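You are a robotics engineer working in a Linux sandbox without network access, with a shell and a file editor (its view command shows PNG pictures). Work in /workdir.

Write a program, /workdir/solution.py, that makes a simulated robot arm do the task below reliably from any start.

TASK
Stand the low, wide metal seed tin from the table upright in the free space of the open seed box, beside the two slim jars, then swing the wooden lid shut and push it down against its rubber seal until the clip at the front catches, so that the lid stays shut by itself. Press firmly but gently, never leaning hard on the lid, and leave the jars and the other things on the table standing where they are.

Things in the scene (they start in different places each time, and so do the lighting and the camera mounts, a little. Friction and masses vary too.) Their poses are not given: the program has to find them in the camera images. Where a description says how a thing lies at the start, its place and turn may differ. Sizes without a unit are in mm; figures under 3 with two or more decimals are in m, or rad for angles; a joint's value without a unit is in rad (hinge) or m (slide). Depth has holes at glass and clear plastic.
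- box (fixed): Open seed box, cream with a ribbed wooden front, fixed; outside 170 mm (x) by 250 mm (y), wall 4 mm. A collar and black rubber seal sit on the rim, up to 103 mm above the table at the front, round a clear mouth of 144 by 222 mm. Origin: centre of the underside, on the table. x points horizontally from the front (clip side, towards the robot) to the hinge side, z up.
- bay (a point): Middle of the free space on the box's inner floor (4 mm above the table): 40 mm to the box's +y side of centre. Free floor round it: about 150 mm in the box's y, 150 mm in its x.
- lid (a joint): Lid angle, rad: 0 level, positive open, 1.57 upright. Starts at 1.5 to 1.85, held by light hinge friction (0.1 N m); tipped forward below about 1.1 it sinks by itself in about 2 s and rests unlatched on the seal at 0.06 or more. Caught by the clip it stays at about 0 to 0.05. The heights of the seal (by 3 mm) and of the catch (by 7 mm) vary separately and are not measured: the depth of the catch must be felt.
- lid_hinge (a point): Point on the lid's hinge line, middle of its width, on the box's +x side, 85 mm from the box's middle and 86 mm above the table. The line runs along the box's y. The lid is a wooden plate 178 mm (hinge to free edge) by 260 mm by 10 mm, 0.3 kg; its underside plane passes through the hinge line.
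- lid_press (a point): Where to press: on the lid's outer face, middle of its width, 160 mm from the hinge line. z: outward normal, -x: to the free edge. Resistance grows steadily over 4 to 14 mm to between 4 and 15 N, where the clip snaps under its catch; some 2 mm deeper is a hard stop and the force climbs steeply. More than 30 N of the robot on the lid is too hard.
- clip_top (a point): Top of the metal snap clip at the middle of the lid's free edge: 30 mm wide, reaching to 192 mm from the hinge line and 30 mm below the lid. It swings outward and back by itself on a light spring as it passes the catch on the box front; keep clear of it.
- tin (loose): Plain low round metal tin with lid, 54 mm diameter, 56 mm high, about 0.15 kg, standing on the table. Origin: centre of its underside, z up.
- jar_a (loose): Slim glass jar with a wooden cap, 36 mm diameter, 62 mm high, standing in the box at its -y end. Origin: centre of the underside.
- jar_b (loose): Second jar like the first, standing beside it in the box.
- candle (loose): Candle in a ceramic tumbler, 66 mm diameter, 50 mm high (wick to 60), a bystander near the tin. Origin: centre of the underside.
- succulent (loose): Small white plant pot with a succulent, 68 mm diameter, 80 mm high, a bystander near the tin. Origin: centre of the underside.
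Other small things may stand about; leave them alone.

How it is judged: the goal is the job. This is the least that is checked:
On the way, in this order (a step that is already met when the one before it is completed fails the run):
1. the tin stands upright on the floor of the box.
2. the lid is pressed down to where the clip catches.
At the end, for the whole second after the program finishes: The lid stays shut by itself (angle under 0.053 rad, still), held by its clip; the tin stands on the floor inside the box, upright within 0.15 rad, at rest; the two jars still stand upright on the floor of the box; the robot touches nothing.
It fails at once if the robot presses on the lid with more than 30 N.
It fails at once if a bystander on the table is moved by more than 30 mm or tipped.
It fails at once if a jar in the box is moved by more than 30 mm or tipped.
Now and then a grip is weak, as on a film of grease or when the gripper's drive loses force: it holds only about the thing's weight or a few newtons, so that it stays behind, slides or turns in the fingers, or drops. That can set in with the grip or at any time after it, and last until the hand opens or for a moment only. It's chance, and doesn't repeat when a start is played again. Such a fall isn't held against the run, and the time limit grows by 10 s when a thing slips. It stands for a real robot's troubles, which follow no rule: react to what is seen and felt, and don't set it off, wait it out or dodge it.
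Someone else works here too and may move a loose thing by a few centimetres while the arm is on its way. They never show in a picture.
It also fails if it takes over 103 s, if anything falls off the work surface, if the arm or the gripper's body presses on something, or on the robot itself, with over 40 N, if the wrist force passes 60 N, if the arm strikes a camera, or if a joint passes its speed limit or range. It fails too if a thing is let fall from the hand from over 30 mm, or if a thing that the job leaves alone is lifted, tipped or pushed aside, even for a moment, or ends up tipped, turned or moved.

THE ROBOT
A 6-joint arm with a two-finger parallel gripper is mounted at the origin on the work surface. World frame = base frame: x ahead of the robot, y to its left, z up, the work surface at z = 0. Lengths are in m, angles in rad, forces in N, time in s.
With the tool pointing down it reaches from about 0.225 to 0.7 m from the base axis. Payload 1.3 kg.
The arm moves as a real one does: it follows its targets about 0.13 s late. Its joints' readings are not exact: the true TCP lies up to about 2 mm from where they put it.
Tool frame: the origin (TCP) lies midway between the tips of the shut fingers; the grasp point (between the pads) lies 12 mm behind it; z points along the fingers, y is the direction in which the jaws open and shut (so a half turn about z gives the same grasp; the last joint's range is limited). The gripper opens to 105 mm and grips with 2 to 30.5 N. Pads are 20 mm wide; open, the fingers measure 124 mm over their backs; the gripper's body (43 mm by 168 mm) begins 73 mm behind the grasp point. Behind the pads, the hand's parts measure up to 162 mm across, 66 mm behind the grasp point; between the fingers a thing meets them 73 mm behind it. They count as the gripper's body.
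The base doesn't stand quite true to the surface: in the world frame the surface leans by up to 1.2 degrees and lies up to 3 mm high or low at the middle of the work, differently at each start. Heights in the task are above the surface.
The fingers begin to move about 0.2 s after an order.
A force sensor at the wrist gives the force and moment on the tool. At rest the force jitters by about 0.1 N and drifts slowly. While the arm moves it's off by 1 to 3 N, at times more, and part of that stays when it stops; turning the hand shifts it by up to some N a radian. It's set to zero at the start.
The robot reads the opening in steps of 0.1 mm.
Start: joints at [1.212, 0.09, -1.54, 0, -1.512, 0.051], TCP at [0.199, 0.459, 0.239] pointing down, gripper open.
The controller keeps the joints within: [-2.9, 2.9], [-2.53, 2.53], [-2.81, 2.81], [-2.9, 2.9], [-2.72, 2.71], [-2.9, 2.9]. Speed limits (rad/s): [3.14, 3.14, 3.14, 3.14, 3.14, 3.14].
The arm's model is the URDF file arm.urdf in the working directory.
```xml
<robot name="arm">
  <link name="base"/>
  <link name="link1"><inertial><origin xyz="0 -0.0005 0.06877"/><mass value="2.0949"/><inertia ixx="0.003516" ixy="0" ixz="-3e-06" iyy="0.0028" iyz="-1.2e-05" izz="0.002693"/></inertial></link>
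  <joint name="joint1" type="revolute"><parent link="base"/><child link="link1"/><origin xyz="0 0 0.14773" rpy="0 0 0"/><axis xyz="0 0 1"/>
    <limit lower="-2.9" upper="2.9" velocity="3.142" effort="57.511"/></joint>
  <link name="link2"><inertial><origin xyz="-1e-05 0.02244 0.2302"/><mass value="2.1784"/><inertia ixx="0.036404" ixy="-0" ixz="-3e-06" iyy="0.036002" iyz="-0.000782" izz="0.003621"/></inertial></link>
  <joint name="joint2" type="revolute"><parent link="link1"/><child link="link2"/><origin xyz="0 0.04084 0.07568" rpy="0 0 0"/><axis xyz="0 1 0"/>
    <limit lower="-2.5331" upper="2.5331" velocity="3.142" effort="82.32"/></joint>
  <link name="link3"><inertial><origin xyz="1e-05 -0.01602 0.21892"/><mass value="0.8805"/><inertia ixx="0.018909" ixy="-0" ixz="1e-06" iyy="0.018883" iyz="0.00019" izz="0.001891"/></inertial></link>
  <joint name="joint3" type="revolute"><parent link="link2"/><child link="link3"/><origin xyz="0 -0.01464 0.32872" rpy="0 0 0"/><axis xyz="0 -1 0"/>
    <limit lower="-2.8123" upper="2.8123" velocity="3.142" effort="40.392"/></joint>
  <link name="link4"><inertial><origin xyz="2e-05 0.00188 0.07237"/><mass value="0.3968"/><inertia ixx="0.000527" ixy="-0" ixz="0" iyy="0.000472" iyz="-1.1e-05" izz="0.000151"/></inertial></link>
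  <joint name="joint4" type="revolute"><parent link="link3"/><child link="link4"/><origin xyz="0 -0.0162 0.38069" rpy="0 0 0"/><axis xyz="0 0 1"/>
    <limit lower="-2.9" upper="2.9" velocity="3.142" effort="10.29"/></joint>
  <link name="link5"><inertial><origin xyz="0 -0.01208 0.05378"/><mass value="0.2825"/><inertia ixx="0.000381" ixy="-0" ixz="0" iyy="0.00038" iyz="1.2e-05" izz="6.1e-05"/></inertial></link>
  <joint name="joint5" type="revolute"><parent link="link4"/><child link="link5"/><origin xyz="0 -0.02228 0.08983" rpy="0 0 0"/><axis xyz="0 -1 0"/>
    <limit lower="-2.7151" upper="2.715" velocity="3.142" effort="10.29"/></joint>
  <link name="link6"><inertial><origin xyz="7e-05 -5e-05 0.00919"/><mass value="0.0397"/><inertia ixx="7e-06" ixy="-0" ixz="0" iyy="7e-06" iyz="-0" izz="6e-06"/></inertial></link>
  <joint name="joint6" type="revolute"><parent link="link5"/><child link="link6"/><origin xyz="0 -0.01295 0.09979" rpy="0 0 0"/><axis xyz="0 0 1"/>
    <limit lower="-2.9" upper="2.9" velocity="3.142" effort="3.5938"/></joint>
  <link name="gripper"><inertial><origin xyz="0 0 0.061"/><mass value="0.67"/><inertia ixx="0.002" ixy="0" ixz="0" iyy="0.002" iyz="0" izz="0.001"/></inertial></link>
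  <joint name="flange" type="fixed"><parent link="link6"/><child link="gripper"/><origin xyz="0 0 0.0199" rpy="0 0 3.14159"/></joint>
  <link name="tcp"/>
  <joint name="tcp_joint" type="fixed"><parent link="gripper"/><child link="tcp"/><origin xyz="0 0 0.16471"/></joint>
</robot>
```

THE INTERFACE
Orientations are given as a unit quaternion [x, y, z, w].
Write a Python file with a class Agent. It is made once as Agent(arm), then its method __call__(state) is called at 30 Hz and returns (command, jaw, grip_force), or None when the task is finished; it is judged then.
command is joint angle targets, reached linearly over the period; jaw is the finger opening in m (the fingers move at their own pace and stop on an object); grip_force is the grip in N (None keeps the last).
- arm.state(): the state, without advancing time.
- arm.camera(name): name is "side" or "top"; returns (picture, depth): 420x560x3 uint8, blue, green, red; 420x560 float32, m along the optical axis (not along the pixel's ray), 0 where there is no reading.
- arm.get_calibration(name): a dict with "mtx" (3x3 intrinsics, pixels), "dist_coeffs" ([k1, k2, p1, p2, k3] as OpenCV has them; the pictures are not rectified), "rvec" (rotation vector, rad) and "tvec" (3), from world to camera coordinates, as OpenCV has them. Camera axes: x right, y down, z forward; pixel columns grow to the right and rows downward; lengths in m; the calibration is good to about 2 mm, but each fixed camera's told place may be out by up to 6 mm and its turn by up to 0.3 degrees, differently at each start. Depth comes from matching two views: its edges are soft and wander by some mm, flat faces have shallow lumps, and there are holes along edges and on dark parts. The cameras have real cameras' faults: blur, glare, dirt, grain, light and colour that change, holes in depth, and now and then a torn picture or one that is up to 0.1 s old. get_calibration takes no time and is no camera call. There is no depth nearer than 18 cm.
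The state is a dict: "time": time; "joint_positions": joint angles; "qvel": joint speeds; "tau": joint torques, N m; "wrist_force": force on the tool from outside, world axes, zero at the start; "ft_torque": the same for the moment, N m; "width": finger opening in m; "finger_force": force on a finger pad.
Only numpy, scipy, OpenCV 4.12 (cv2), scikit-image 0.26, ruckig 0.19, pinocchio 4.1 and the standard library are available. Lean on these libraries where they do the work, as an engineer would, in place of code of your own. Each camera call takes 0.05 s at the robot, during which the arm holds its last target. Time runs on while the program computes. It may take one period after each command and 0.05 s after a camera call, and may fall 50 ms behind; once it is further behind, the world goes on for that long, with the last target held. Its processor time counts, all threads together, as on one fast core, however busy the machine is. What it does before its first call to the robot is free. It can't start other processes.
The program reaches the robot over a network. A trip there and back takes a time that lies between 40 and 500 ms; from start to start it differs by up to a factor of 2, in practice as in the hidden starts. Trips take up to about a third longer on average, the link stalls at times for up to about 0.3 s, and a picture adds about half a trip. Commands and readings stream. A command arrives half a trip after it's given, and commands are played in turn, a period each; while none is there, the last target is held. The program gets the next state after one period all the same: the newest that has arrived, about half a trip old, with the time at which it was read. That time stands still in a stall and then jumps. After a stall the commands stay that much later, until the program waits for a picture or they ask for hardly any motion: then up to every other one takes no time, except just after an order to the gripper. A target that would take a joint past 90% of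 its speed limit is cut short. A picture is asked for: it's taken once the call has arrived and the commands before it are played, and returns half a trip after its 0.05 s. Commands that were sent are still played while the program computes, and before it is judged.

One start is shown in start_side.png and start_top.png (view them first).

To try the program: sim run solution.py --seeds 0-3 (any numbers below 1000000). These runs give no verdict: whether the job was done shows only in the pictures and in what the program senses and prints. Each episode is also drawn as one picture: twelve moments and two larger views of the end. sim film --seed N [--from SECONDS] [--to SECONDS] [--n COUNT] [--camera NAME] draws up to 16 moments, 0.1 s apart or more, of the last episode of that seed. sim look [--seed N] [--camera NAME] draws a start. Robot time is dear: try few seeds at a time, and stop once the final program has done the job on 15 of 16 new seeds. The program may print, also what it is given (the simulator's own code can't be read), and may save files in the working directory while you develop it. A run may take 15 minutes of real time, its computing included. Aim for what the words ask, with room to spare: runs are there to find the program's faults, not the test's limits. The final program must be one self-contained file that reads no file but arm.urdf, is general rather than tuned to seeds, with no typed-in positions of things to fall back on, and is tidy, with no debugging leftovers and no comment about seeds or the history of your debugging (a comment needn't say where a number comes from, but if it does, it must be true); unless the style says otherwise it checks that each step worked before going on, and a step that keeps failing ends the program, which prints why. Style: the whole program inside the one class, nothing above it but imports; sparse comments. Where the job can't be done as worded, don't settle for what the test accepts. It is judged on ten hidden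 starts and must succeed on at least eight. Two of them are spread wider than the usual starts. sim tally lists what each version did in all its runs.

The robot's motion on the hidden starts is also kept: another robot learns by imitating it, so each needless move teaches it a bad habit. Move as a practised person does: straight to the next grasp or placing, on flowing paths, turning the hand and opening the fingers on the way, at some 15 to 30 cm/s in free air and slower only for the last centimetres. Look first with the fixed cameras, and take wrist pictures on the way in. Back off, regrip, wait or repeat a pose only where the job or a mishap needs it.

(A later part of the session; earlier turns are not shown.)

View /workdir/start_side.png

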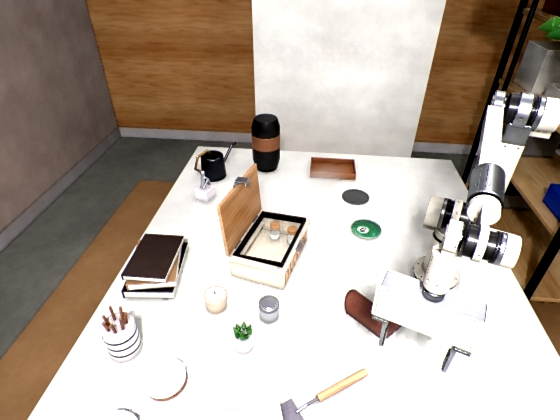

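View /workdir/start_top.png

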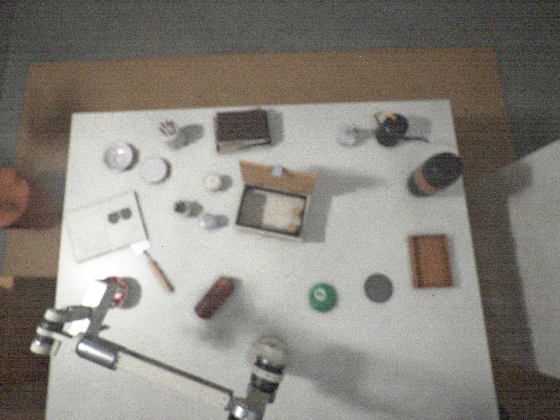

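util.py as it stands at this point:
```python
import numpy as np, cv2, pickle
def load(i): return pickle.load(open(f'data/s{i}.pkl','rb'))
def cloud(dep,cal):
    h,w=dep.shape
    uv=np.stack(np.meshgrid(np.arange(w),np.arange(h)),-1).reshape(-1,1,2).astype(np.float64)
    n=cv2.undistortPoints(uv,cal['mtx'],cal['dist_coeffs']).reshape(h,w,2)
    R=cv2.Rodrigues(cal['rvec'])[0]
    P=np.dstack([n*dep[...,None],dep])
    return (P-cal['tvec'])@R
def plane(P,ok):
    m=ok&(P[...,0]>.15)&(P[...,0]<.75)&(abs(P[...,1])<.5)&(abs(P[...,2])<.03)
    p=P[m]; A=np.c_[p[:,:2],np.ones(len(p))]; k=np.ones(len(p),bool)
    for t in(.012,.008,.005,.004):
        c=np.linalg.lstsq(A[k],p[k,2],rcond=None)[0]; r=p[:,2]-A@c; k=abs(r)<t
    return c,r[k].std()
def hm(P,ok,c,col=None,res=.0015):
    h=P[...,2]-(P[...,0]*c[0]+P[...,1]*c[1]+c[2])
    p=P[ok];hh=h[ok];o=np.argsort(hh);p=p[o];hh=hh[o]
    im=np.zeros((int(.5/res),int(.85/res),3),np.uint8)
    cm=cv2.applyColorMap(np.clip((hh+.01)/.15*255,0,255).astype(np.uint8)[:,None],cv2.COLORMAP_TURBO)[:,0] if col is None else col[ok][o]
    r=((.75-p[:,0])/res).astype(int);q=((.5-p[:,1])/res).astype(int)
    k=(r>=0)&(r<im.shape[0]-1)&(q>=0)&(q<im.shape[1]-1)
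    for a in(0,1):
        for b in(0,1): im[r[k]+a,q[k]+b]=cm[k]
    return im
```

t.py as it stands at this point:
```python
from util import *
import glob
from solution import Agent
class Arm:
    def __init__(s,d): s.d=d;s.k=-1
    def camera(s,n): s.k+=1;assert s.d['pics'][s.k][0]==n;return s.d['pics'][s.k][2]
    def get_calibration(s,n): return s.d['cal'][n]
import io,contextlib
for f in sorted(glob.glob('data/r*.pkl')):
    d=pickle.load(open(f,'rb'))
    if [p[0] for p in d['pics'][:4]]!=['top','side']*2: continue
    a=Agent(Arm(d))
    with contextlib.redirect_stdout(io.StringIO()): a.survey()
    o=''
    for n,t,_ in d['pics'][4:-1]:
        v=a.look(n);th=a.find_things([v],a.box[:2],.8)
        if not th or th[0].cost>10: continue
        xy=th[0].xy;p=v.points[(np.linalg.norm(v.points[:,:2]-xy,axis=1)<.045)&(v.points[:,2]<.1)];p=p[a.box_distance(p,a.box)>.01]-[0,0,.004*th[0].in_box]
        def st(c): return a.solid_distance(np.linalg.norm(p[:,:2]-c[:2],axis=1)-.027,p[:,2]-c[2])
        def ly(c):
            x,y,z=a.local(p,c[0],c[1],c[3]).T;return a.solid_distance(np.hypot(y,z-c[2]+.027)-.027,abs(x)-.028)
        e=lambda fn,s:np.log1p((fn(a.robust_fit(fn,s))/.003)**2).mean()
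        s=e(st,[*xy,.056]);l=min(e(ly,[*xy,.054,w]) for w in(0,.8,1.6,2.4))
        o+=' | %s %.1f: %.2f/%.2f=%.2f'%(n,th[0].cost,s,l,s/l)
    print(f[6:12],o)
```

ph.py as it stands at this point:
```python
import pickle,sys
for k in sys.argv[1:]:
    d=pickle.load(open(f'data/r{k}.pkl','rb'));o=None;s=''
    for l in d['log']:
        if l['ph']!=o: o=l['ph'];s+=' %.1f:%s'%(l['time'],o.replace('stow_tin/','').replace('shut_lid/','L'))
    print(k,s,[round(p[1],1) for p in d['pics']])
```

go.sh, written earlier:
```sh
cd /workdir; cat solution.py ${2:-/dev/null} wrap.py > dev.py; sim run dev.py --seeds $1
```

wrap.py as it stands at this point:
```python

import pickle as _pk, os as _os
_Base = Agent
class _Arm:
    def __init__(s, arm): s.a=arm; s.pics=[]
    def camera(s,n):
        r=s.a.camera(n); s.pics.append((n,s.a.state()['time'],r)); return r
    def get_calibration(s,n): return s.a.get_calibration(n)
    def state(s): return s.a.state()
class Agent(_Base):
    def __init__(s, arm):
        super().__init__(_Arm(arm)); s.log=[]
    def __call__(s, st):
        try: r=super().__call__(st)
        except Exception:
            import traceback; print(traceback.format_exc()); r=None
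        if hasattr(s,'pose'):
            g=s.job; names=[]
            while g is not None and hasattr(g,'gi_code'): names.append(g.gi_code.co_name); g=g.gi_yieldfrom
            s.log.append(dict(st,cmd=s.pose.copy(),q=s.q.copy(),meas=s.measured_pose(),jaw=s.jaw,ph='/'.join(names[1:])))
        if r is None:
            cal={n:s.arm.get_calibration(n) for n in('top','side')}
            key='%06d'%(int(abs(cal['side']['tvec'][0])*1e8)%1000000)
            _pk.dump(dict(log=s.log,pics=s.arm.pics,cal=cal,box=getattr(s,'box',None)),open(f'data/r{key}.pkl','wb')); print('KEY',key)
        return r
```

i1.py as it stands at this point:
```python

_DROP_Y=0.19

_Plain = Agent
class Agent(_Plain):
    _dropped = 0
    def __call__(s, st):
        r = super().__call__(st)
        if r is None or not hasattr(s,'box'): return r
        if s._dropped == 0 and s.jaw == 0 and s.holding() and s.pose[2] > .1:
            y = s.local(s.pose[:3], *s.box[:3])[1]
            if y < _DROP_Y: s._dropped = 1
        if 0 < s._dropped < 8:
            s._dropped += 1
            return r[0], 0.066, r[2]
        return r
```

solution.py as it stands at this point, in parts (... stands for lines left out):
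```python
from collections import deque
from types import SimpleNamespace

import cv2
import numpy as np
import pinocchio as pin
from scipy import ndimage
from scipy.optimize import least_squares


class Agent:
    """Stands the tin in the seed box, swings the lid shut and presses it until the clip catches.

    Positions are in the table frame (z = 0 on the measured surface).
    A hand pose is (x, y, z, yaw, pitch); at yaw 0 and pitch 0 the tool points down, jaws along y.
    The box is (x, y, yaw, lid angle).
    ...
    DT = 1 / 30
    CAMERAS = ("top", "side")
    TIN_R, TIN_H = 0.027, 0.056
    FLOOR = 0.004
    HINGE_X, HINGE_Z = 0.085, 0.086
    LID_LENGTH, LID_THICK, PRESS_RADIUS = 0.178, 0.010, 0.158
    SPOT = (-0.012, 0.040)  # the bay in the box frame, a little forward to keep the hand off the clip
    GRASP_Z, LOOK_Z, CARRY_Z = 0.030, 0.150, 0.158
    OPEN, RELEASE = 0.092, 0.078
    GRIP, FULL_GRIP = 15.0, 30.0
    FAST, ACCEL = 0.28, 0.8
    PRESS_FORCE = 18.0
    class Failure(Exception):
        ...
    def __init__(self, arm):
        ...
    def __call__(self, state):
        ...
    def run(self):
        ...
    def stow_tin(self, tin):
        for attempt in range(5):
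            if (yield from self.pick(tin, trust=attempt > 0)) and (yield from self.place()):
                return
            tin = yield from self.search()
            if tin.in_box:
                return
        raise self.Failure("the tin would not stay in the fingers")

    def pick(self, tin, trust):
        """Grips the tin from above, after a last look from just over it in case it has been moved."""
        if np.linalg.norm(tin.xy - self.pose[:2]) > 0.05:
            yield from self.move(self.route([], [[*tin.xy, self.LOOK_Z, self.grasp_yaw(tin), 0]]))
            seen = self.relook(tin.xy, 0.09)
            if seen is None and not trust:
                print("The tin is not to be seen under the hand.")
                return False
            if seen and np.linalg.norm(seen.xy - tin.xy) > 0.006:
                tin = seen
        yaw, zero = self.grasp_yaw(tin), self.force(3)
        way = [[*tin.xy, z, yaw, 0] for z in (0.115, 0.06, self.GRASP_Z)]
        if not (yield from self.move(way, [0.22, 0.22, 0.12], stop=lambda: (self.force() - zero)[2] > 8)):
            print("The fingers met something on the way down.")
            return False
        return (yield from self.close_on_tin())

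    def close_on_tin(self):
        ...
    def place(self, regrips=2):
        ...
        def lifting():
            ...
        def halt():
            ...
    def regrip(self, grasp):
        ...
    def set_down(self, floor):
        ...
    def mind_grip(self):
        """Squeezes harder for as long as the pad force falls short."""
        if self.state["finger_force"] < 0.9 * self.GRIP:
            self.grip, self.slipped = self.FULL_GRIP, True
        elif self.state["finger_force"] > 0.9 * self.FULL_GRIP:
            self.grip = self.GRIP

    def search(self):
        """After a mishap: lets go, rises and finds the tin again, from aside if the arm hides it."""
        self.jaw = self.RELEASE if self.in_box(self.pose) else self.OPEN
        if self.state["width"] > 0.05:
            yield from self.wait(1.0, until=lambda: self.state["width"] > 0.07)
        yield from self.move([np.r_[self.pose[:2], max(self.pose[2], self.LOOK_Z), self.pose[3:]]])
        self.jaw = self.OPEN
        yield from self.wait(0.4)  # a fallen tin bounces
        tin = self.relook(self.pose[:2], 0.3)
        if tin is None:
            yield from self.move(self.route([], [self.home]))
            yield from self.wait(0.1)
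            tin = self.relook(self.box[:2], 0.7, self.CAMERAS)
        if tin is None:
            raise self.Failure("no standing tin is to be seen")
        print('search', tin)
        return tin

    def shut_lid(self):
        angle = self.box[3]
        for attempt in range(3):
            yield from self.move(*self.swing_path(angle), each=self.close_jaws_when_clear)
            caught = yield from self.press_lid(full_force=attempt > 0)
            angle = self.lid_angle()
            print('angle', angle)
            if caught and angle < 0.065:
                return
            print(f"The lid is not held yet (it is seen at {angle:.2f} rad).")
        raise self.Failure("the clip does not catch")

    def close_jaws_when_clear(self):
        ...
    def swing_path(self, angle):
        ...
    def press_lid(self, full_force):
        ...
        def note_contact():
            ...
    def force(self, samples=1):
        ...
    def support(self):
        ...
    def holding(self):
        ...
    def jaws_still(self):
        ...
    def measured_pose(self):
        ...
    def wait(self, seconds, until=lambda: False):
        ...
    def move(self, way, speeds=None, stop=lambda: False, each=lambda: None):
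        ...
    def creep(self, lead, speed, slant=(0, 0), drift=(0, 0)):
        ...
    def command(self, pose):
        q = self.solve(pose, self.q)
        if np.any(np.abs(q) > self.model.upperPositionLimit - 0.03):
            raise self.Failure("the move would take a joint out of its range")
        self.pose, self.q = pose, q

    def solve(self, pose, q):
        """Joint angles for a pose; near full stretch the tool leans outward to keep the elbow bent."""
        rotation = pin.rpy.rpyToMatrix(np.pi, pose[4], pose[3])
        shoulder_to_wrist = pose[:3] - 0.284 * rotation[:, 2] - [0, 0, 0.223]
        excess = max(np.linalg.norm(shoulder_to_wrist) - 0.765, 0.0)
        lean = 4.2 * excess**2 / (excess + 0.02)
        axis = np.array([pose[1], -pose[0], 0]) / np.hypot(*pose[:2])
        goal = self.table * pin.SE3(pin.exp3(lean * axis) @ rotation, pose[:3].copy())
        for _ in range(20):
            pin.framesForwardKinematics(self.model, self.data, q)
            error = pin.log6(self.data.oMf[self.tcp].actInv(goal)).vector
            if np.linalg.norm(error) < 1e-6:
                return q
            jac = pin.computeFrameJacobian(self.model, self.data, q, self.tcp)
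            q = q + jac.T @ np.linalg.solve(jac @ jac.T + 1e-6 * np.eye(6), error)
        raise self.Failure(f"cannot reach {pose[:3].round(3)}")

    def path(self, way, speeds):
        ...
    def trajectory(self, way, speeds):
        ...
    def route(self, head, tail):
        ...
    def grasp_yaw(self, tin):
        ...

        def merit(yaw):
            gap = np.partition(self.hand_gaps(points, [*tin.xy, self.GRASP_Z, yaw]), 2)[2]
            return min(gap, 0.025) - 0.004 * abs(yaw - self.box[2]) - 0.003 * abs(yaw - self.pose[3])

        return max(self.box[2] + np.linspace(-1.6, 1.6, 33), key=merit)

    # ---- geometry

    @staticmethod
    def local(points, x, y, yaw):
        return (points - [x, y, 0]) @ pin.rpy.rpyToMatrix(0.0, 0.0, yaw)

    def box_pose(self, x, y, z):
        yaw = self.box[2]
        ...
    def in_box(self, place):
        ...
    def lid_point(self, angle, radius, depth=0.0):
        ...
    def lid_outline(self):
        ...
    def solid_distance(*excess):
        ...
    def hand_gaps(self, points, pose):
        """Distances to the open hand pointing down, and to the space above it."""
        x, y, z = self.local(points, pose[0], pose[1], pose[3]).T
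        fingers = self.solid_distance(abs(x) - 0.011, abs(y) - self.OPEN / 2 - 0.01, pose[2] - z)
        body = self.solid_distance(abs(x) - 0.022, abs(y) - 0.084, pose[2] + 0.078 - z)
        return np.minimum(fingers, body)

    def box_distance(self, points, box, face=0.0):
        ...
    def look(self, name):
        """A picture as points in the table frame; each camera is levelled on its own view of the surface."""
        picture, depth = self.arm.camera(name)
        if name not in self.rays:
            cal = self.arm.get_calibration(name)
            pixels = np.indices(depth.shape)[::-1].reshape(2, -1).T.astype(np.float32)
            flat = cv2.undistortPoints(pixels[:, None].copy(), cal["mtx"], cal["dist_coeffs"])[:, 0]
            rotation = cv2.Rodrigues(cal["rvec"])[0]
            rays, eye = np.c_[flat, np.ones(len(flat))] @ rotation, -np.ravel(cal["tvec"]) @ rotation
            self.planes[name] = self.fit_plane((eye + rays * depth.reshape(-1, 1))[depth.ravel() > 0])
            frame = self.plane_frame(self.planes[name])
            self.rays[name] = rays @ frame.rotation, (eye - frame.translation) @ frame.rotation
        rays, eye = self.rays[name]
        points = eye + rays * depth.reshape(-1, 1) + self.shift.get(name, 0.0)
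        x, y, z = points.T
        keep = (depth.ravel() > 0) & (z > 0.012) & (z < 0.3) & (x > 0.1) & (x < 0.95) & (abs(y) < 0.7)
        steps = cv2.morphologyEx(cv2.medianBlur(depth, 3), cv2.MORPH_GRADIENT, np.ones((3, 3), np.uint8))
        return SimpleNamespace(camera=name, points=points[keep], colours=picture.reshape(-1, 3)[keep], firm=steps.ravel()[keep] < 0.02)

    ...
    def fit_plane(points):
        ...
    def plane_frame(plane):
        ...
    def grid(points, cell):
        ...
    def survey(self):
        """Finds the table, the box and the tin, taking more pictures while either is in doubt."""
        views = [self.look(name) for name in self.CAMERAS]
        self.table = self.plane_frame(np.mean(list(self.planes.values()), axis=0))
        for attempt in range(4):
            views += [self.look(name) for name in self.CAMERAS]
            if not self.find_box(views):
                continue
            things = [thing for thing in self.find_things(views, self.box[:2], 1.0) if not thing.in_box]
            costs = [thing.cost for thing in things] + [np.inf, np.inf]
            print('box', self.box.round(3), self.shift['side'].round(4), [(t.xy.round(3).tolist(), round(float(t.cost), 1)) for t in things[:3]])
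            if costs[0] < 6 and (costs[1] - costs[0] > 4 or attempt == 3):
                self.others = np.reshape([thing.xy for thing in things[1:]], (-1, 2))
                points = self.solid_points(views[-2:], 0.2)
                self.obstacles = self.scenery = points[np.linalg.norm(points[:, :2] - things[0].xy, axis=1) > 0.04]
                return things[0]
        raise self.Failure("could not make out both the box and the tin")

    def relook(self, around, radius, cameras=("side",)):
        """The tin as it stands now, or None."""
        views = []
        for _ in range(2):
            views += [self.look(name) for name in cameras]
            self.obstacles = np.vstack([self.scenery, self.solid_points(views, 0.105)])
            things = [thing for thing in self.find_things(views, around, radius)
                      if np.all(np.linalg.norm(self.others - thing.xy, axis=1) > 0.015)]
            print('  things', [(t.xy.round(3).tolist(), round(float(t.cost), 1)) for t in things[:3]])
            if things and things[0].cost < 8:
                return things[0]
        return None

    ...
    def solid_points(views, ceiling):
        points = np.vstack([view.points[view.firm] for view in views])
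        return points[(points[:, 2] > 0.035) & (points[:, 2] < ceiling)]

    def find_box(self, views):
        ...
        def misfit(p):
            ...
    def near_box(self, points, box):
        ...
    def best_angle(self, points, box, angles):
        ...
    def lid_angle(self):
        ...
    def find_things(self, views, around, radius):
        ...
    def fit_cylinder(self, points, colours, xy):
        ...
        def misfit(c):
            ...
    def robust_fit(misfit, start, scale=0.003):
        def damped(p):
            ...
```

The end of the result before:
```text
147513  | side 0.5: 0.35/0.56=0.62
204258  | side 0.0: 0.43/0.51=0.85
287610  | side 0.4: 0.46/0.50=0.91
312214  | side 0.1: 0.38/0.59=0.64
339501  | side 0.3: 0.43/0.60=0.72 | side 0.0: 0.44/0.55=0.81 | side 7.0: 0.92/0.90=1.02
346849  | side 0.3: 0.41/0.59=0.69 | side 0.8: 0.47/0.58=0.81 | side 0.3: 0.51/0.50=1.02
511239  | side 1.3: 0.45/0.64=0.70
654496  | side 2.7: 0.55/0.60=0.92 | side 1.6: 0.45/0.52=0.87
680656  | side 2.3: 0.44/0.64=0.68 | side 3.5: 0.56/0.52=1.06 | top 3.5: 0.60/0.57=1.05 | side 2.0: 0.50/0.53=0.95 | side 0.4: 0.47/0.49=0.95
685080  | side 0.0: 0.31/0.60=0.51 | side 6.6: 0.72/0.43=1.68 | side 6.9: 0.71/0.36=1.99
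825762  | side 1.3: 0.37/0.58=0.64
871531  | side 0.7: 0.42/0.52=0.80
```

```bash
cd /workdir; python - <<'E'
s=open('solution.py').read()
def rep(a,b):
    global s
    assert s.count(a)==1,a
    s=s.replace(a,b)
rep('''            tin = yield from self.search()
            if tin.in_box:
''','''            tin = yield from self.search()
            for _ in range(2):
                if tin.axis is not None:
                    yield from self.stand_up(tin)
                    tin = yield from self.search()
            if tin.axis is not None:
                raise self.Failure("the tin has fallen over and would not stand up again")
            if tin.in_box:
''')
rep('''        """Squeezes harder for as long as the pad force falls short."""
''','')
rep('''        elif self.state["finger_force"] > 0.9 * self.FULL_GRIP:
            self.grip = self.GRIP
''','')
rep('''raise self.Failure("no standing tin is to be seen")
        print('search', tin)
        return tin
''','''raise self.Failure("the tin is not to be seen")
        print('search', tin)
        return tin

    def stand_up(self, tin):
        """Turns a lying tin most of the way up over a free patch of table and lets it rock onto its base."""
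        print("The tin has fallen over. Its ends look alike, so the one away from the box's rim is taken for its lid.")
        self.jaw = self.RELEASE
        grasp, carry = self.righting_plan(tin)
        yield from self.move(self.route([], [carry[0], grasp]), stop=lambda: self.support() > 12)
        if (yield from self.close_on_tin()) and (yield from self.move(carry, stop=lambda: not self.holding())):
            yield from self.set_down(carry[-1][2] - 0.006)
            yield from self.wait(0.4)
            yield from self.move([carry[-2], np.r_[carry[-2][:4], 0]])
''')
rep('''    # ---- geometry
''','''    def righting_plan(self, tin):
        """The grip across a lying tin and the shortest clear way from there to setting it down tilted."""
        away = tin.xy - self.box_pose(self.SPOT[0], 0.118, 0)[:2]
        lid_end = tin.axis + np.pi * (away @ [np.cos(tin.axis), np.sin(tin.axis)] < 0)
        points = self.obstacles[np.linalg.norm(self.obstacles[:, :2] - tin.xy, axis=1) > 0.045][::3]
        spots = np.mgrid[0.3:0.62:0.03, -0.3:0.42:0.03].reshape(2, -1).T
        spots = spots[cKDTree(self.clutter[:, :2]).query(spots)[0] > 0.065]
        lid, plans = self.lid_outline(), []
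        for yaw, pitch in ((lid_end, -1.1), (lid_end + np.pi, 1.1)):
            yaw = self.pose[3] + (yaw - self.pose[3] + np.pi) % (2 * np.pi) - np.pi
            grasp = np.array([*tin.xy, 0.026 if tin.in_box else 0.017, yaw, 0])
            if np.partition(self.hand_gaps(points, grasp), 2)[2] > -0.004:
                plans += [(np.linalg.norm(xy - tin.xy) + 0.1 * (abs(turn) + abs(yaw - self.pose[3])), grasp, [*xy, 0.04, yaw + turn, pitch])
                          for xy in spots for turn in np.arange(-2.4, 2.5, 0.4)]
        for _, grasp, down in sorted(plans, key=lambda plan: plan[0])[:600]:
            if self.hand_gaps(points, down).min() < 0.015:
                continue
            carry = [np.r_[pose[:2], self.CARRY_Z, pose[3:]] for pose in (grasp, down)] + [np.array(down)]
            poses = self.path(carry, [self.FAST] * 3)[1][::5]
            if min(self.hand_gaps(lid, pose).min() for pose in poses) > 0.01 and self.can_follow(poses):
                return grasp, carry
        raise self.Failure("the tin lies on its side where the hand has no room to stand it up")

    def can_follow(self, poses):
        joints = [self.q]
        try:
            for pose in poses:
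                joints.append(self.solve(pose, joints[-1]))
        except self.Failure:
            return False
        return np.abs(np.diff(joints, axis=0)).max() < 0.085

    # ---- geometry
''')
rep('''        q = self.solve(pose, self.q)
        if np.any(np.abs(q) > self.model.upperPositionLimit - 0.03):
            raise self.Failure("the move would take a joint out of its range")
        self.pose, self.q = pose, q
''','''        self.pose, self.q = pose, self.solve(pose, self.q)
''')
rep("if np.linalg.norm(error) < 1e-6:","if np.linalg.norm(error) < 1e-6 and np.all(abs(q) < self.model.upperPositionLimit - 0.03):")
rep('''        """Distances to the open hand pointing down, and to the space above it."""
        x, y, z = self.local(points, pose[0], pose[1], pose[3]).T
        fingers = self.solid_distance(abs(x) - 0.011, abs(y) - self.OPEN / 2 - 0.01, pose[2] - z)
        body = self.solid_distance(abs(x) - 0.022, abs(y) - 0.084, pose[2] + 0.078 - z)''','''        """Distances to the open hand and to the space behind it."""
        x, y, z = ((points - pose[:3]) @ pin.rpy.rpyToMatrix(np.pi, pose[4], pose[3])).T
        fingers = self.solid_distance(abs(x) - 0.011, abs(y) - self.OPEN / 2 - 0.01, z)
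        body = self.solid_distance(abs(x) - 0.022, abs(y) - 0.084, z + 0.078)''')
rep("[*tin.xy, self.GRASP_Z, yaw]), 2)","[*tin.xy, self.GRASP_Z, yaw, 0]), 2)")
rep("from scipy.optimize import least_squares\n","from scipy.optimize import least_squares\nfrom scipy.spatial import cKDTree\n")
rep('''                points = self.solid_points(views[-2:], 0.2)
                self.obstacles = self.scenery = points[np.linalg.norm(points[:, :2] - things[0].xy, axis=1) > 0.04]
''','''                points = self.solid_points(views[-2:], 0.2)
                self.clutter = points[np.linalg.norm(points[:, :2] - things[0].xy, axis=1) > 0.04]
                self.obstacles = self.clutter[self.clutter[:, 2] > 0.035]
''')
rep('''            self.obstacles = np.vstack([self.scenery, self.solid_points(views, 0.105)])
''','''            points = np.vstack([self.clutter, self.solid_points(views, 0.105)])
            self.obstacles = points[points[:, 2] > 0.035]
''')
rep("points[(points[:, 2] > 0.035) & (points[:, 2] < ceiling)]","points[points[:, 2] < ceiling]")
rep('''            if things and things[0].cost < 8:
                return things[0]
        return None
''','''            if things and things[0].cost < 16:
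                tin = things[0]
                tin.xy, tin.axis = self.attitude(views, tin)
                if tin.cost < 8 or tin.axis is not None:
                    return tin
        return None

    def attitude(self, views, tin):
        """The tin's centre and, if it lies on its side, the heading of its axis (otherwise None)."""
        points = np.vstack([view.points for view in views])
        points = points[(np.linalg.norm(points[:, :2] - tin.xy, axis=1) < 0.045) & (points[:, 2] < 0.1)]
        points = points[self.box_distance(points, self.box) > 0.01]

        def standing(c):
            return self.solid_distance(np.linalg.norm(points[:, :2] - c[:2], axis=1) - self.TIN_R, points[:, 2] - c[2])

        def lying(c):
            x, y, z = self.local(points, c[0], c[1], c[3]).T
            return self.solid_distance(np.hypot(y, z - c[2]) - self.TIN_R, abs(x) - self.TIN_H / 2)

        def error(misfit, fit):
            return np.log1p((misfit(fit) / 0.003) ** 2).mean()

        upright = self.robust_fit(standing, [*tin.xy, self.TIN_H])
        fallen = min((self.robust_fit(lying, [*tin.xy, self.TIN_R, axis]) for axis in np.arange(4) * np.pi / 4), key=lambda fit: error(lying, fit))
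        print('  ratio', error(standing, upright) / error(lying, fallen))
        if error(standing, upright) > 1.35 * error(lying, fallen):
            return fallen[:2], fallen[3]
        return tin.xy, None
''')
open('solution.py','w').write(s)
E
cat > t.py <<'E'
from util import *
import time
from solution import Agent
from types import SimpleNamespace as N
class Arm:
    def __init__(s,d): s.d=d;s.k=-1
    def camera(s,n): s.k+=1;return s.d['pics'][s.k][2]
    def get_calibration(s,n): return s.d['cal'][n]
for key in('685080','346849','204258','871531'):
  d=pickle.load(open(f'data/r{key}.pkl','rb'));a=Agent(Arm(d));a.state=d['log'][0];a.survey()
  for by,ax in((.195,1.57),(.2,1.2),(.05,1.57),(.03,1.0),(.22,0.1)):
    a.q=np.array(a.state['joint_positions']);a.pose=a.measured_pose();list(a.move([a.box_pose(-.012,.06,.158)]))
    xy=a.box_pose(-.01,by,0)[:2];tin=N(xy=xy,axis=ax+a.box[2],in_box=a.in_box(xy));t=time.process_time()
    try:
        g,c=a.righting_plan(tin);t=time.process_time()-t;Q=[]
        for w in(a.route([],[c[0],g]),c,[c[-2],np.r_[c[-2][:4],0]]):Q+=[a.q.copy() for _ in a.move(w)]
        print(by,ax,g.round(2),c[-1].round(2),round(t,2),(abs(np.diff(Q,axis=0)).max(0)*30).round(1))
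    except a.Failure as e: print(by,ax,e,time.process_time()-t)
E
OMP_NUM_THREADS=1 python t.py
```

```text
box [ 0.545 -0.107  0.027  1.592] [-0.0001 -0.0015  0.    ] [([0.645, 0.295], 1.0), ([0.521, 0.378], 10.4), ([0.448, 0.212], 50.4)]
0.195 1.57 [0.53 0.09 0.02 1.6  0.  ] [ 0.57  0.21  0.04  1.2  -1.1 ] 0.03 [0.5 0.6 0.6 1.3 0.7 1.4]
0.2 1.2 [0.53 0.09 0.02 1.23 0.  ] [ 0.57  0.21  0.04  1.23 -1.1 ] 0.02 [0.5 0.6 0.6 1.3 0.6 1.4]
0.05 1.57 [ 0.53 -0.06  0.03 -1.54  0.  ] [ 0.39  0.03  0.04 -1.54 -1.1 ] 0.02 [0.6 0.7 0.5 0.9 0.6 1.4]
0.03 1.0 the tin lies on its side where the hand has no room to stand it up 0.58213143
0.22 0.1 [0.53 0.11 0.02 0.13 0.  ] [ 0.6   0.12  0.04 -0.67 -1.1 ] 0.08 [0.5 0.8 0.7 1.7 0.9 2.1]
box [ 0.41  -0.243 -0.104  1.637] [-0.0002 -0.0036  0.    ] [([0.53, 0.261], 0.4), ([0.55, 0.367], 14.7), ([0.627, 0.139], 52.8)]
0.195 1.57 [ 0.42 -0.05  0.02  1.47  0.  ] [ 0.36  0.03  0.04  0.67 -1.1 ] 0.04 [0.9 1.3 0.9 1.3 0.7 1.5]
0.2 1.2 [ 0.42 -0.04  0.02  1.1   0.  ] [ 0.3   0.03  0.04  1.1  -1.1 ] 0.02 [1.  1.  0.5 1.  0.7 1.1]
0.05 1.57 [ 0.4  -0.19  0.03 -1.68  0.  ] [ 0.39 -0.03  0.04 -1.68 -1.1 ] 0.02 [0.8 0.7 0.4 0.9 0.6 1.4]
0.03 1.0 the tin lies on its side where the hand has no room to stand it up 0.9190561490000002
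0.22 0.1 [ 0.42 -0.02  0.02 -0.    0.  ] [ 0.42 -0.03  0.04 -0.8  -1.1 ] 0.08 [0.6 1.  0.7 1.6 0.8 2.2]
box [ 0.567 -0.164  0.16   1.83 ] [ 0.0008 -0.0002  0.    ] [([0.688, 0.112], 0.1), ([0.514, 0.339], 9.6), ([0.435, 0.232], 37.4)]
0.195 1.57 [0.53 0.03 0.02 1.73 0.  ] [ 0.39  0.09  0.04  1.33 -1.1 ] 0.02 [0.7 0.8 0.6 1.  0.6 1.1]
0.2 1.2 [0.53 0.03 0.02 1.36 0.  ] [ 0.57  0.15  0.04  1.36 -1.1 ] 0.01 [0.4 0.5 0.4 1.1 0.6 1. ]
0.05 1.57 [ 0.55 -0.12  0.03  1.73  0.  ] [0.48 0.03 0.04 1.73 1.1 ] 0.01 [0.6 0.6 0.5 0.9 0.6 1.4]
0.03 1.0 [ 0.55 -0.14  0.03  1.16  0.  ] [0.48 0.03 0.04 1.16 1.1 ] 0.01 [0.6 0.6 0.3 0.7 0.6 1.5]
0.22 0.1 [0.52 0.05 0.02 0.26 0.  ] [ 0.45  0.06  0.04  0.66 -1.1 ] 0.07 [0.8 1.  0.9 1.9 0.9 2.2]
box [ 0.382 -0.269 -0.334  1.567] [-0.0054  0.0016  0.    ] [([0.478, 0.245], 0.2), ([0.657, 0.164], 7.9), ([0.416, 0.17], 27.4)]
0.195 1.57 [ 0.44 -0.08  0.02  1.24  0.  ] [ 0.45  0.06  0.04  1.24 -1.1 ] 0.02 [0.6 0.7 0.3 1.1 0.6 1.4]
0.2 1.2 [ 0.44 -0.08  0.02  0.87  0.  ] [ 0.39  0.    0.04  0.47 -1.1 ] 0.02 [0.8 1.5 0.8 1.5 0.7 1.9]
0.05 1.57 [ 0.39 -0.22  0.03 -1.91  0.  ] [ 0.39 -0.03  0.04 -1.91 -1.1 ] 0.02 [0.8 0.7 0.3 0.8 0.6 1.4]
0.03 1.0 the tin lies on its side where the hand has no room to stand it up 0.70453747
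0.22 0.1 [ 0.44 -0.06  0.02 -0.23  0.  ] [ 0.42 -0.03  0.04 -0.63 -1.1 ] 0.03 [0.6 1.2 0.8 1.7 0.8 2.1]
```

```bash
cd /workdir; python - <<'E'
s=open('solution.py').read()
def rep(a,b):
    global s
    assert s.count(a)==1,a
    s=s.replace(a,b)
rep('''                return things[0]
        raise''','''                # Later looks are from the side alone, so make that camera agree with both about the tin.
                for thing in self.find_things([view for view in views if view.camera == "side"], things[0].xy, 0.015)[:1]:
                    self.shift["side"][:2] += np.clip(things[0].xy - thing.xy, -0.005, 0.005)
                return things[0]
        raise''')
rep('''        yield from self.move(self.route([], [carry[0], grasp]), stop=lambda: self.support() > 12)
        if (yield from self.close_on_tin()) and (yield from self.move(carry, stop=lambda: not self.holding())):
''','''        yield from self.move(self.route([], [carry[0]]))
        if (yield from self.descend_and_grip(grasp)) and (yield from self.move(carry, stop=lambda: not self.holding())):
''')
rep('''        yaw, zero = self.grasp_yaw(tin), self.force(3)
        way = [[*tin.xy, z, yaw, 0] for z in (0.115, 0.06, self.GRASP_Z)]
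''','''        return (yield from self.descend_and_grip([*tin.xy, self.GRASP_Z, self.grasp_yaw(tin), 0]))

    def descend_and_grip(self, grasp):
        zero = self.force(3)
        way = [np.r_[grasp[:2], z, grasp[3:]] for z in (0.115, 0.06, grasp[2])]
''')
open('solution.py','w').write(s)
E
(echo; echo "_DROP_Y=0.19"; cat inj.py) > i1.py; bash go.sh 3 i1.py; (echo; echo "_DROP_Y=0.165"; cat inj.py) > i1.py; bash go.sh 6 i1.py
```

```text
seed 3: ran (25.74 s, 0.48 s of it while the program computed)
  peaks (forces smoothed over 0.04 s; joint_speed as a share of its limit): {'wrist_N': 20.17, 'joint_speed': 0.44}; upsets: ['tin was moved 25 mm at 2.5 s']
  printed:
    box [ 0.546 -0.108  0.032  1.588] [-0.0003 -0.0018  0.    ] [([0.645, 0.295], 1.2), ([0.521, 0.378], 9.8), ([0.448, 0.212], 44.2)]
      things [([0.633, 0.315], 1.5)]
      ratio 0.6266282392046997
    The tin slipped out of the fingers.
      things [([0.541, 0.224], 0.0), ([0.522, -0.213], 9.5)]
      ratio 0.554323856018879
    search namespace(xy=array([0.54063972, 0.2238403 ]), in_box=np.False_, cost=np.float64(0.04868074036569442), axis=None)
      things [([0.54, 0.224], 0.6)]
      ratio 0.6743158664374883
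    floor -0.0012
    press [1.05000e-01 1.36000e-02 2.70000e-03 1.72271e+01]
    angle 0.018531341667023797
    Done: the tin is in the box and the clip holds the lid.
    KEY 685080
seed 3 drawn, picture: /workdir/pics/film_26_3.png
1 run
seed 6: ran (35.76 s, 0.7 s of it while the program computed)
  peaks (forces smoothed over 0.04 s; joint_speed as a share of its limit): {'wrist_N': 18.03, 'joint_speed': 0.49}
  printed:
    box [ 0.41  -0.243 -0.104  1.637] [-0.0002 -0.0036  0.    ] [([0.53, 0.261], 0.4), ([0.55, 0.367], 14.7), ([0.627, 0.139], 52.8)]
      things [([0.531, 0.26], 0.0)]
      ratio 0.719261551333174
    The tin slipped out of the fingers.
      things [([0.455, -0.051], 18.2), ([0.36, -0.333], 31.0)]
      things [([0.455, -0.052], 14.0), ([0.364, -0.333], 20.9)]
      ratio 1.5221769268036198
    search namespace(xy=array([ 0.45451616, -0.05537705]), in_box=np.False_, cost=np.float64(13.969134131497501), axis=np.float64(1.4180388206080743))
    The tin has fallen over. Its ends look alike, so the one away from the box's rim is taken for its lid.
    floor -0.0057
      things [([0.506, 0.088], 1.2)]
      ratio 0.861858888505408
    search namespace(xy=array([0.5060666 , 0.08767484]), in_box=np.False_, cost=np.float64(1.1797670616316145), axis=None)
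    floor -0.0002
    press [1.07500e-01 7.50000e-03 2.70000e-03 1.25009e+01]
    angle 0.05207732006607989
    Done: the tin is in the box and the clip holds the lid.
    KEY 346849
seed 6 drawn, picture: /workdir/pics/film_27_6.png
1 run
```

```bash
cd /workdir; python ph.py 346849; sim film --seed 6 --from 9 --to 19 --n 16 --camera side; python - <<'E'
from util import *
r=[]
for k,idx in(('685080',(4,5,6)),('346849',(4,6,7))):
  d=pickle.load(open(f'data/r{k}.pkl','rb'));row=[]
  xy={'685080':[(.633,.315),(.54,.224),(.54,.224)],'346849':[(.531,.26),(.455,-.055),(.506,.088)]}[k]
  for i,p in zip(idx,xy):
    n,t,(im,dep)=d['pics'][i];c=d['cal'][n]
    u,v=cv2.projectPoints(np.array([[*p,.03]]),c['rvec'],c['tvec'],c['mtx'],c['dist_coeffs'])[0].ravel().astype(int)
    row.append(cv2.resize(im[v-25:v+25,u-25:u+25],None,fx=8,fy=8,interpolation=cv2.INTER_CUBIC))
  r.append(np.hstack(row))
cv2.imwrite('pics/t.png',np.vstack(r))
E
```

View /workdir/pics/t.png

```text
346849  0.0:pick/move 3.2:pick/descend_and_grip/move 4.3:pick/descend_and_grip/close_on_tin/wait 5.0:place/move 7.2:search/wait 7.8:search/move 8.0:search/wait 8.3:stand_up/move 10.7:stand_up/descend_and_grip/move 11.8:stand_up/descend_and_grip/close_on_tin/wait 12.4:stand_up/move 15.0:stand_up/set_down 16.8:stand_up/set_down/wait 17.0:stand_up/wait 17.5:stand_up/move 19.5:search/move 19.6:search/wait 20.0:pick/descend_and_grip/move 23.1:pick/descend_and_grip/close_on_tin/wait 23.6:place/move 26.1:place/set_down 27.0:place/set_down/wait 27.3:Lmove 30.6:Lpress_lid/wait 30.8:Lpress_lid 33.1:Lpress_lid/move 34.1: [0.2, 0.4, 0.6, 0.8, 3.4, 8.6, 8.8, 20.4, 34.4]
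picture: /workdir/pics/part_1_6.png
```

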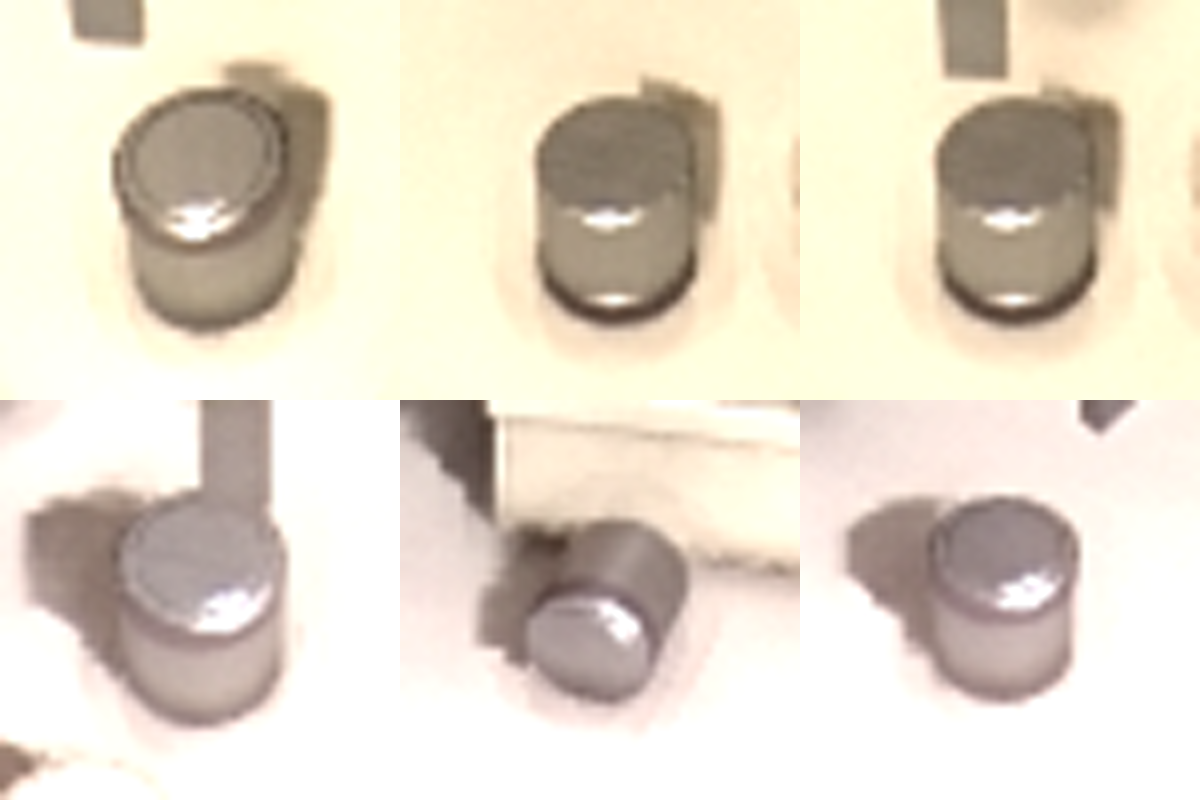

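```bash
cd /workdir; cat > t.py <<'E'
from util import *
import glob
from solution import Agent
class Arm:
    def __init__(s,d): s.d=d;s.k=-1
    def camera(s,n): s.k+=1;s.last=s.d['pics'][s.k][2];return s.last
    def get_calibration(s,n): return s.d['cal'][n]
import io,contextlib
np.set_printoptions(linewidth=200,suppress=True)
for f in sorted(glob.glob('data/r*.pkl')):
    d=pickle.load(open(f,'rb'))
    if [p[0] for p in d['pics'][:4]]!=['top','side']*2: continue
    a=Agent(Arm(d))
    with contextlib.redirect_stdout(io.StringIO()): a.survey()
    for n,t,_ in d['pics'][4:-1]:
        v=a.look(n);th=a.find_things([v],a.box[:2],.8)
        if n=='top' or not th or th[0].cost>5: continue
        xy=th[0].xy;rays,eye=a.rays['side'];eye=eye+a.shift['side']
        az=np.arctan2(*(eye[:2]-xy)[::-1])+np.linspace(-.9,.9,9);H=np.arange(-.004,.061,.004)
        P=np.array([[[xy[0]+.027*np.cos(b),xy[1]+.027*np.sin(b),h] for b in az] for h in H]).reshape(-1,3)
        fr=a.plane_frame(a.planes['side']);W=(P-a.shift['side'])@fr.rotation.T+fr.translation;c=d['cal']['side']
        uv=cv2.projectPoints(W,c['rvec'],c['tvec'],c['mtx'],c['dist_coeffs'])[0].reshape(len(H),9,2).astype('f4')
        g=cv2.remap(cv2.cvtColor(a.arm.last[0],cv2.COLOR_BGR2GRAY),uv[...,0],uv[...,1],cv2.INTER_LINEAR).astype(float)
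        p=np.median(g,1);m=np.median(p[6:10]);print(f[6:12],(p/m*100).astype(int),int(m),'low %.2f high %.2f'%(p[:5].min()/m,p[11:].min()/m))
E
OMP_NUM_THREADS=1 python t.py
```

```text
147513 [100  99  91  84  90  97 100 100 100 100 100  99  91  83  89  99 100] 255 low 0.85 high 0.84
204258 [148 128  87  73  79  87  95  99 100 100  99  96  82  79  83 103 109] 156 low 0.74 high 0.79
287610 [121 110  89  79  79  87  94  98 101 102 102 101  91  81  83 102  94] 206 low 0.79 high 0.82
312214 [117 101  79  75  80  88  95  98 101 103 103  99  82  84  90  98  89] 162 low 0.76 high 0.82
339501 [123 117  99  84  84  88  92  99 100 102 103 101  93  78  75  92 106] 175 low 0.85 high 0.76
339501 [115 103  89  80  84  90  96  99 100 100  99  92  82  78  85  95 104] 168 low 0.81 high 0.78
346849 [126 102  85  81  88  93  97  99 101 100  96  89  80  82 114 116 103] 187 low 0.82 high 0.80
346849 [140 132 104  84  81  87  94  98 101 101 101  98  90  81  87  98  96] 181 low 0.82 high 0.81
511239 [106  93  81  83  90  95  98  99 100 101  99  88  76  81  93  98  86] 234 low 0.82 high 0.76
654496 [126 120  86  73  78  86  94  98 101 101 101  99  88  81  82  92  95] 201 low 0.74 high 0.81
654496 [125 122 100  75  78  86  92  98 101 102 102 100  95  82  81  86  90] 203 low 0.76 high 0.81
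680656 [149 138 114  85  76  82  91  98 101 104 104 104  98  87  84  89  87] 164 low 0.77 high 0.85
680656 [143 128 102  78  75  83  91  98 101 102 102 101  96  83  81  86  85] 137 low 0.76 high 0.82
680656 [148 139 106  76  76  85  92  98 101 102 102 101  93  84  81  89 102] 138 low 0.76 high 0.82
680656 [135 113  79  71  79  88  95  99 101 100 100  93  86  78  82  93  85] 140 low 0.72 high 0.78
685080 [129  96  73  76  87  94  97 100 100  99  96  87  74  82  94  96  93] 165 low 0.74 high 0.75
685080 [127  80  53  62  80  90  95  99 100 102 101 101 100 100 102  95  83] 152 low 0.54 high 0.84
685080 [119  77  53  62  80  90  96 100 100 101 101 100  99 101 102  92  82] 156 low 0.54 high 0.83
825762 [114  95  79  76  84  91  96 100 100 100  98  89  77  70  71  77  92] 184 low 0.76 high 0.71
871531 [100  99  91  89  91  96 100 100 100 100 100 100 100 100 100 100 100] 255 low 0.89 high 1.00
```

```bash
cd /workdir; python - <<'E'
s=open('solution.py').read()
def rep(a,b):
    global s
    assert s.count(a)==1,a
    s=s.replace(a,b)
rep('''            tin = yield from self.search()
            for _ in range(2):
                if tin.axis is not None:
                    yield from self.stand_up(tin)
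                    tin = yield from self.search()
            if tin.axis is not None:
                raise self.Failure("the tin has fallen over and would not stand up again")
''','''            tin = yield from self.right_tin((yield from self.search()))
''')
a=s.index("    def stand_up");b=s.index("    def shut_lid")
s=s[:a]+'''    def right_tin(self, tin):
        """Brings a fallen tin upright by quarter turns: tilted over a free patch of table, it rocks onto the next face."""
        # A tin that topples off the rim most likely lies with its lid away from it.
        lid_way = tin.xy - self.box_pose(self.SPOT[0], 0.118, 0)[:2]
        for turns in range(5):
            if tin.axis is None and not tin.inverted:
                return tin
            if turns == 4:
                raise self.Failure("the tin has fallen over and would not stand up again")
            print("The tin stands on its lid." if tin.inverted else "The tin lies on its side.")
            self.jaw = self.RELEASE
            grasp, (lift, over, down) = self.righting_plan(tin, lid_way)
            yield from self.move(self.route([], [lift]))
            if (yield from self.descend_and_grip(grasp)) and (yield from self.move([lift, over, down], stop=lambda: not self.holding())):
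                yield from self.set_down(down[2] - 0.006)
                yield from self.wait(0.4)
                yield from self.move([over, np.r_[over[:4], 0]])
                lid_way = -down[4] * np.array([np.cos(down[3]), np.sin(down[3])])
            tin = yield from self.search()

'''+s[b:]
a=s.index("    def righting_plan");b=s.index("        points = self.obstacles[np.linalg.norm(self.obstacles[:, :2] - tin.xy, axis=1) > 0.045]")
s=s[:a]+'''    def righting_plan(self, tin, lid_way):
        """The grip on a fallen tin and the shortest clear way from there to setting it down tilted."""
        if tin.inverted:
            yaw, low, high = self.grasp_yaw(tin), self.GRASP_Z, 0.044
            grips = ((yaw, -1.1), (yaw, 1.1))
        else:
            yaw = tin.axis + np.pi * (lid_way @ [np.cos(tin.axis), np.sin(tin.axis)] < 0)
            low, high = (0.026, 0.039) if tin.in_box else (0.017, 0.036)
            grips = ((yaw, -1.1), (yaw + np.pi, 1.1))
'''+s[b:]
rep("for yaw, pitch in ((lid_end, -1.1), (lid_end + np.pi, 1.1)):","for yaw, pitch in grips:")
rep("0.026 if tin.in_box else 0.017, yaw, 0]","low, yaw, 0]")
rep("[*xy, 0.04, yaw + turn, pitch]","[*xy, high, yaw + turn, pitch]")
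rep("the tin lies on its side where the hand has no room to stand it up","the tin has fallen where the hand has no room to stand it up")
rep('''                if tin.cost < 8 or''','''                tin.inverted = tin.axis is None and not tin.in_box and self.on_its_lid(views[-1], tin.xy)
                if tin.cost < 8 or''')
rep('''    def attitude(self''','''    def on_its_lid(self, view, xy):
        """True if the dark band of the tin's lid shows at the foot of its wall and not at the top."""
        rays, eye = self.rays[view.camera]
        to_tin = xy - (eye + self.shift[view.camera])[:2]
        rays = rays / np.linalg.norm(rays[:, :2], axis=1, keepdims=True)
        along = rays[:, :2] @ to_tin
        wide = to_tin @ to_tin - along**2
        hit = (along > 0) & (wide < 0.021**2)
        height = eye[2] + rays[hit, 2] * (along[hit] - np.sqrt(self.TIN_R**2 - wide[hit]))
        grey = view.picture.mean(axis=2).ravel()[hit]

        def darkest(*levels):
            return min(np.median(grey[abs(height - level) < 0.0025]) for level in levels)

        middle = darkest(0.028)
        print('  band', darkest(0, 0.004, 0.008) / middle, darkest(0.044, 0.048) / middle)
        return darkest(0, 0.004, 0.008) < 0.68 * middle and darkest(0.044, 0.048) > 0.93 * middle

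    def attitude(self''')
rep("SimpleNamespace(camera=name, points=points[keep], colours=picture.reshape(-1, 3)[keep], firm=steps.ravel()[keep] < 0.02)","SimpleNamespace(camera=name, picture=picture, points=points[keep],\n                               colours=picture.reshape(-1, 3)[keep], firm=steps.ravel()[keep] < 0.02)")
open('solution.py','w').write(s)
E
(echo; echo "_DROP_Y=0.3"; cat inj.py; cat <<'E'
    _lied = False
    def search(s):
        tin = yield from super().search()
        if not s._lied: s._lied = True; tin.inverted = True
        return tin
E
) > i1.py; bash go.sh 10 i1.py
```

```text
seed 10: ran (39.32 s, 0.74 s of it while the program computed)
  peaks (forces smoothed over 0.04 s; joint_speed as a share of its limit): {'wrist_N': 19.5, 'joint_speed': 0.66}
  printed:
    box [ 0.531 -0.179 -0.255  1.809] [-0.0002 -0.0029  0.    ] [([0.572, 0.131], 0.6), ([0.469, 0.25], 15.1), ([0.538, 0.321], 21.5)]
      things [([0.571, 0.133], 0.1)]
      ratio 0.6614644709089708
      band 0.7433808553971487 0.8289205702647657
    The tin slipped out of the fingers.
      things [([0.558, 0.121], 8.5), ([0.55, -0.277], 10.3)]
      ratio 1.910702741242003
    search namespace(xy=array([0.5588711 , 0.12035135]), in_box=np.False_, cost=np.float64(8.539218073606053), axis=np.float64(1.7071329054796736), inverted=False)
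    The tin stands on its lid.
    The fingers closed to 64 mm, which is not the tin.
      things [([0.564, 0.13], 2.5)]
      ratio 1.7196752916823526
    search namespace(xy=array([0.56183613, 0.12794163]), in_box=np.False_, cost=np.float64(2.4945079090243327), axis=np.float64(1.63180647626876), inverted=False)
    The tin lies on its side.
    floor 0.0085
      things [([0.562, 0.132], 2.1)]
      ratio 0.7501325883175772
      band 0.7832422586520947 0.7395264116575593
    search namespace(xy=array([0.56176156, 0.13153887]), in_box=np.False_, cost=np.float64(2.135130410957459), axis=None, inverted=np.False_)
    floor 0.0011
    press [1.07900e-01 9.70000e-03 2.10000e-03 1.46379e+01]
    angle 0.01524702588886788
    Done: the tin is in the box and the clip holds the lid.
    KEY 312214
seed 10 drawn, picture: /workdir/pics/film_28_10.png
1 run
```

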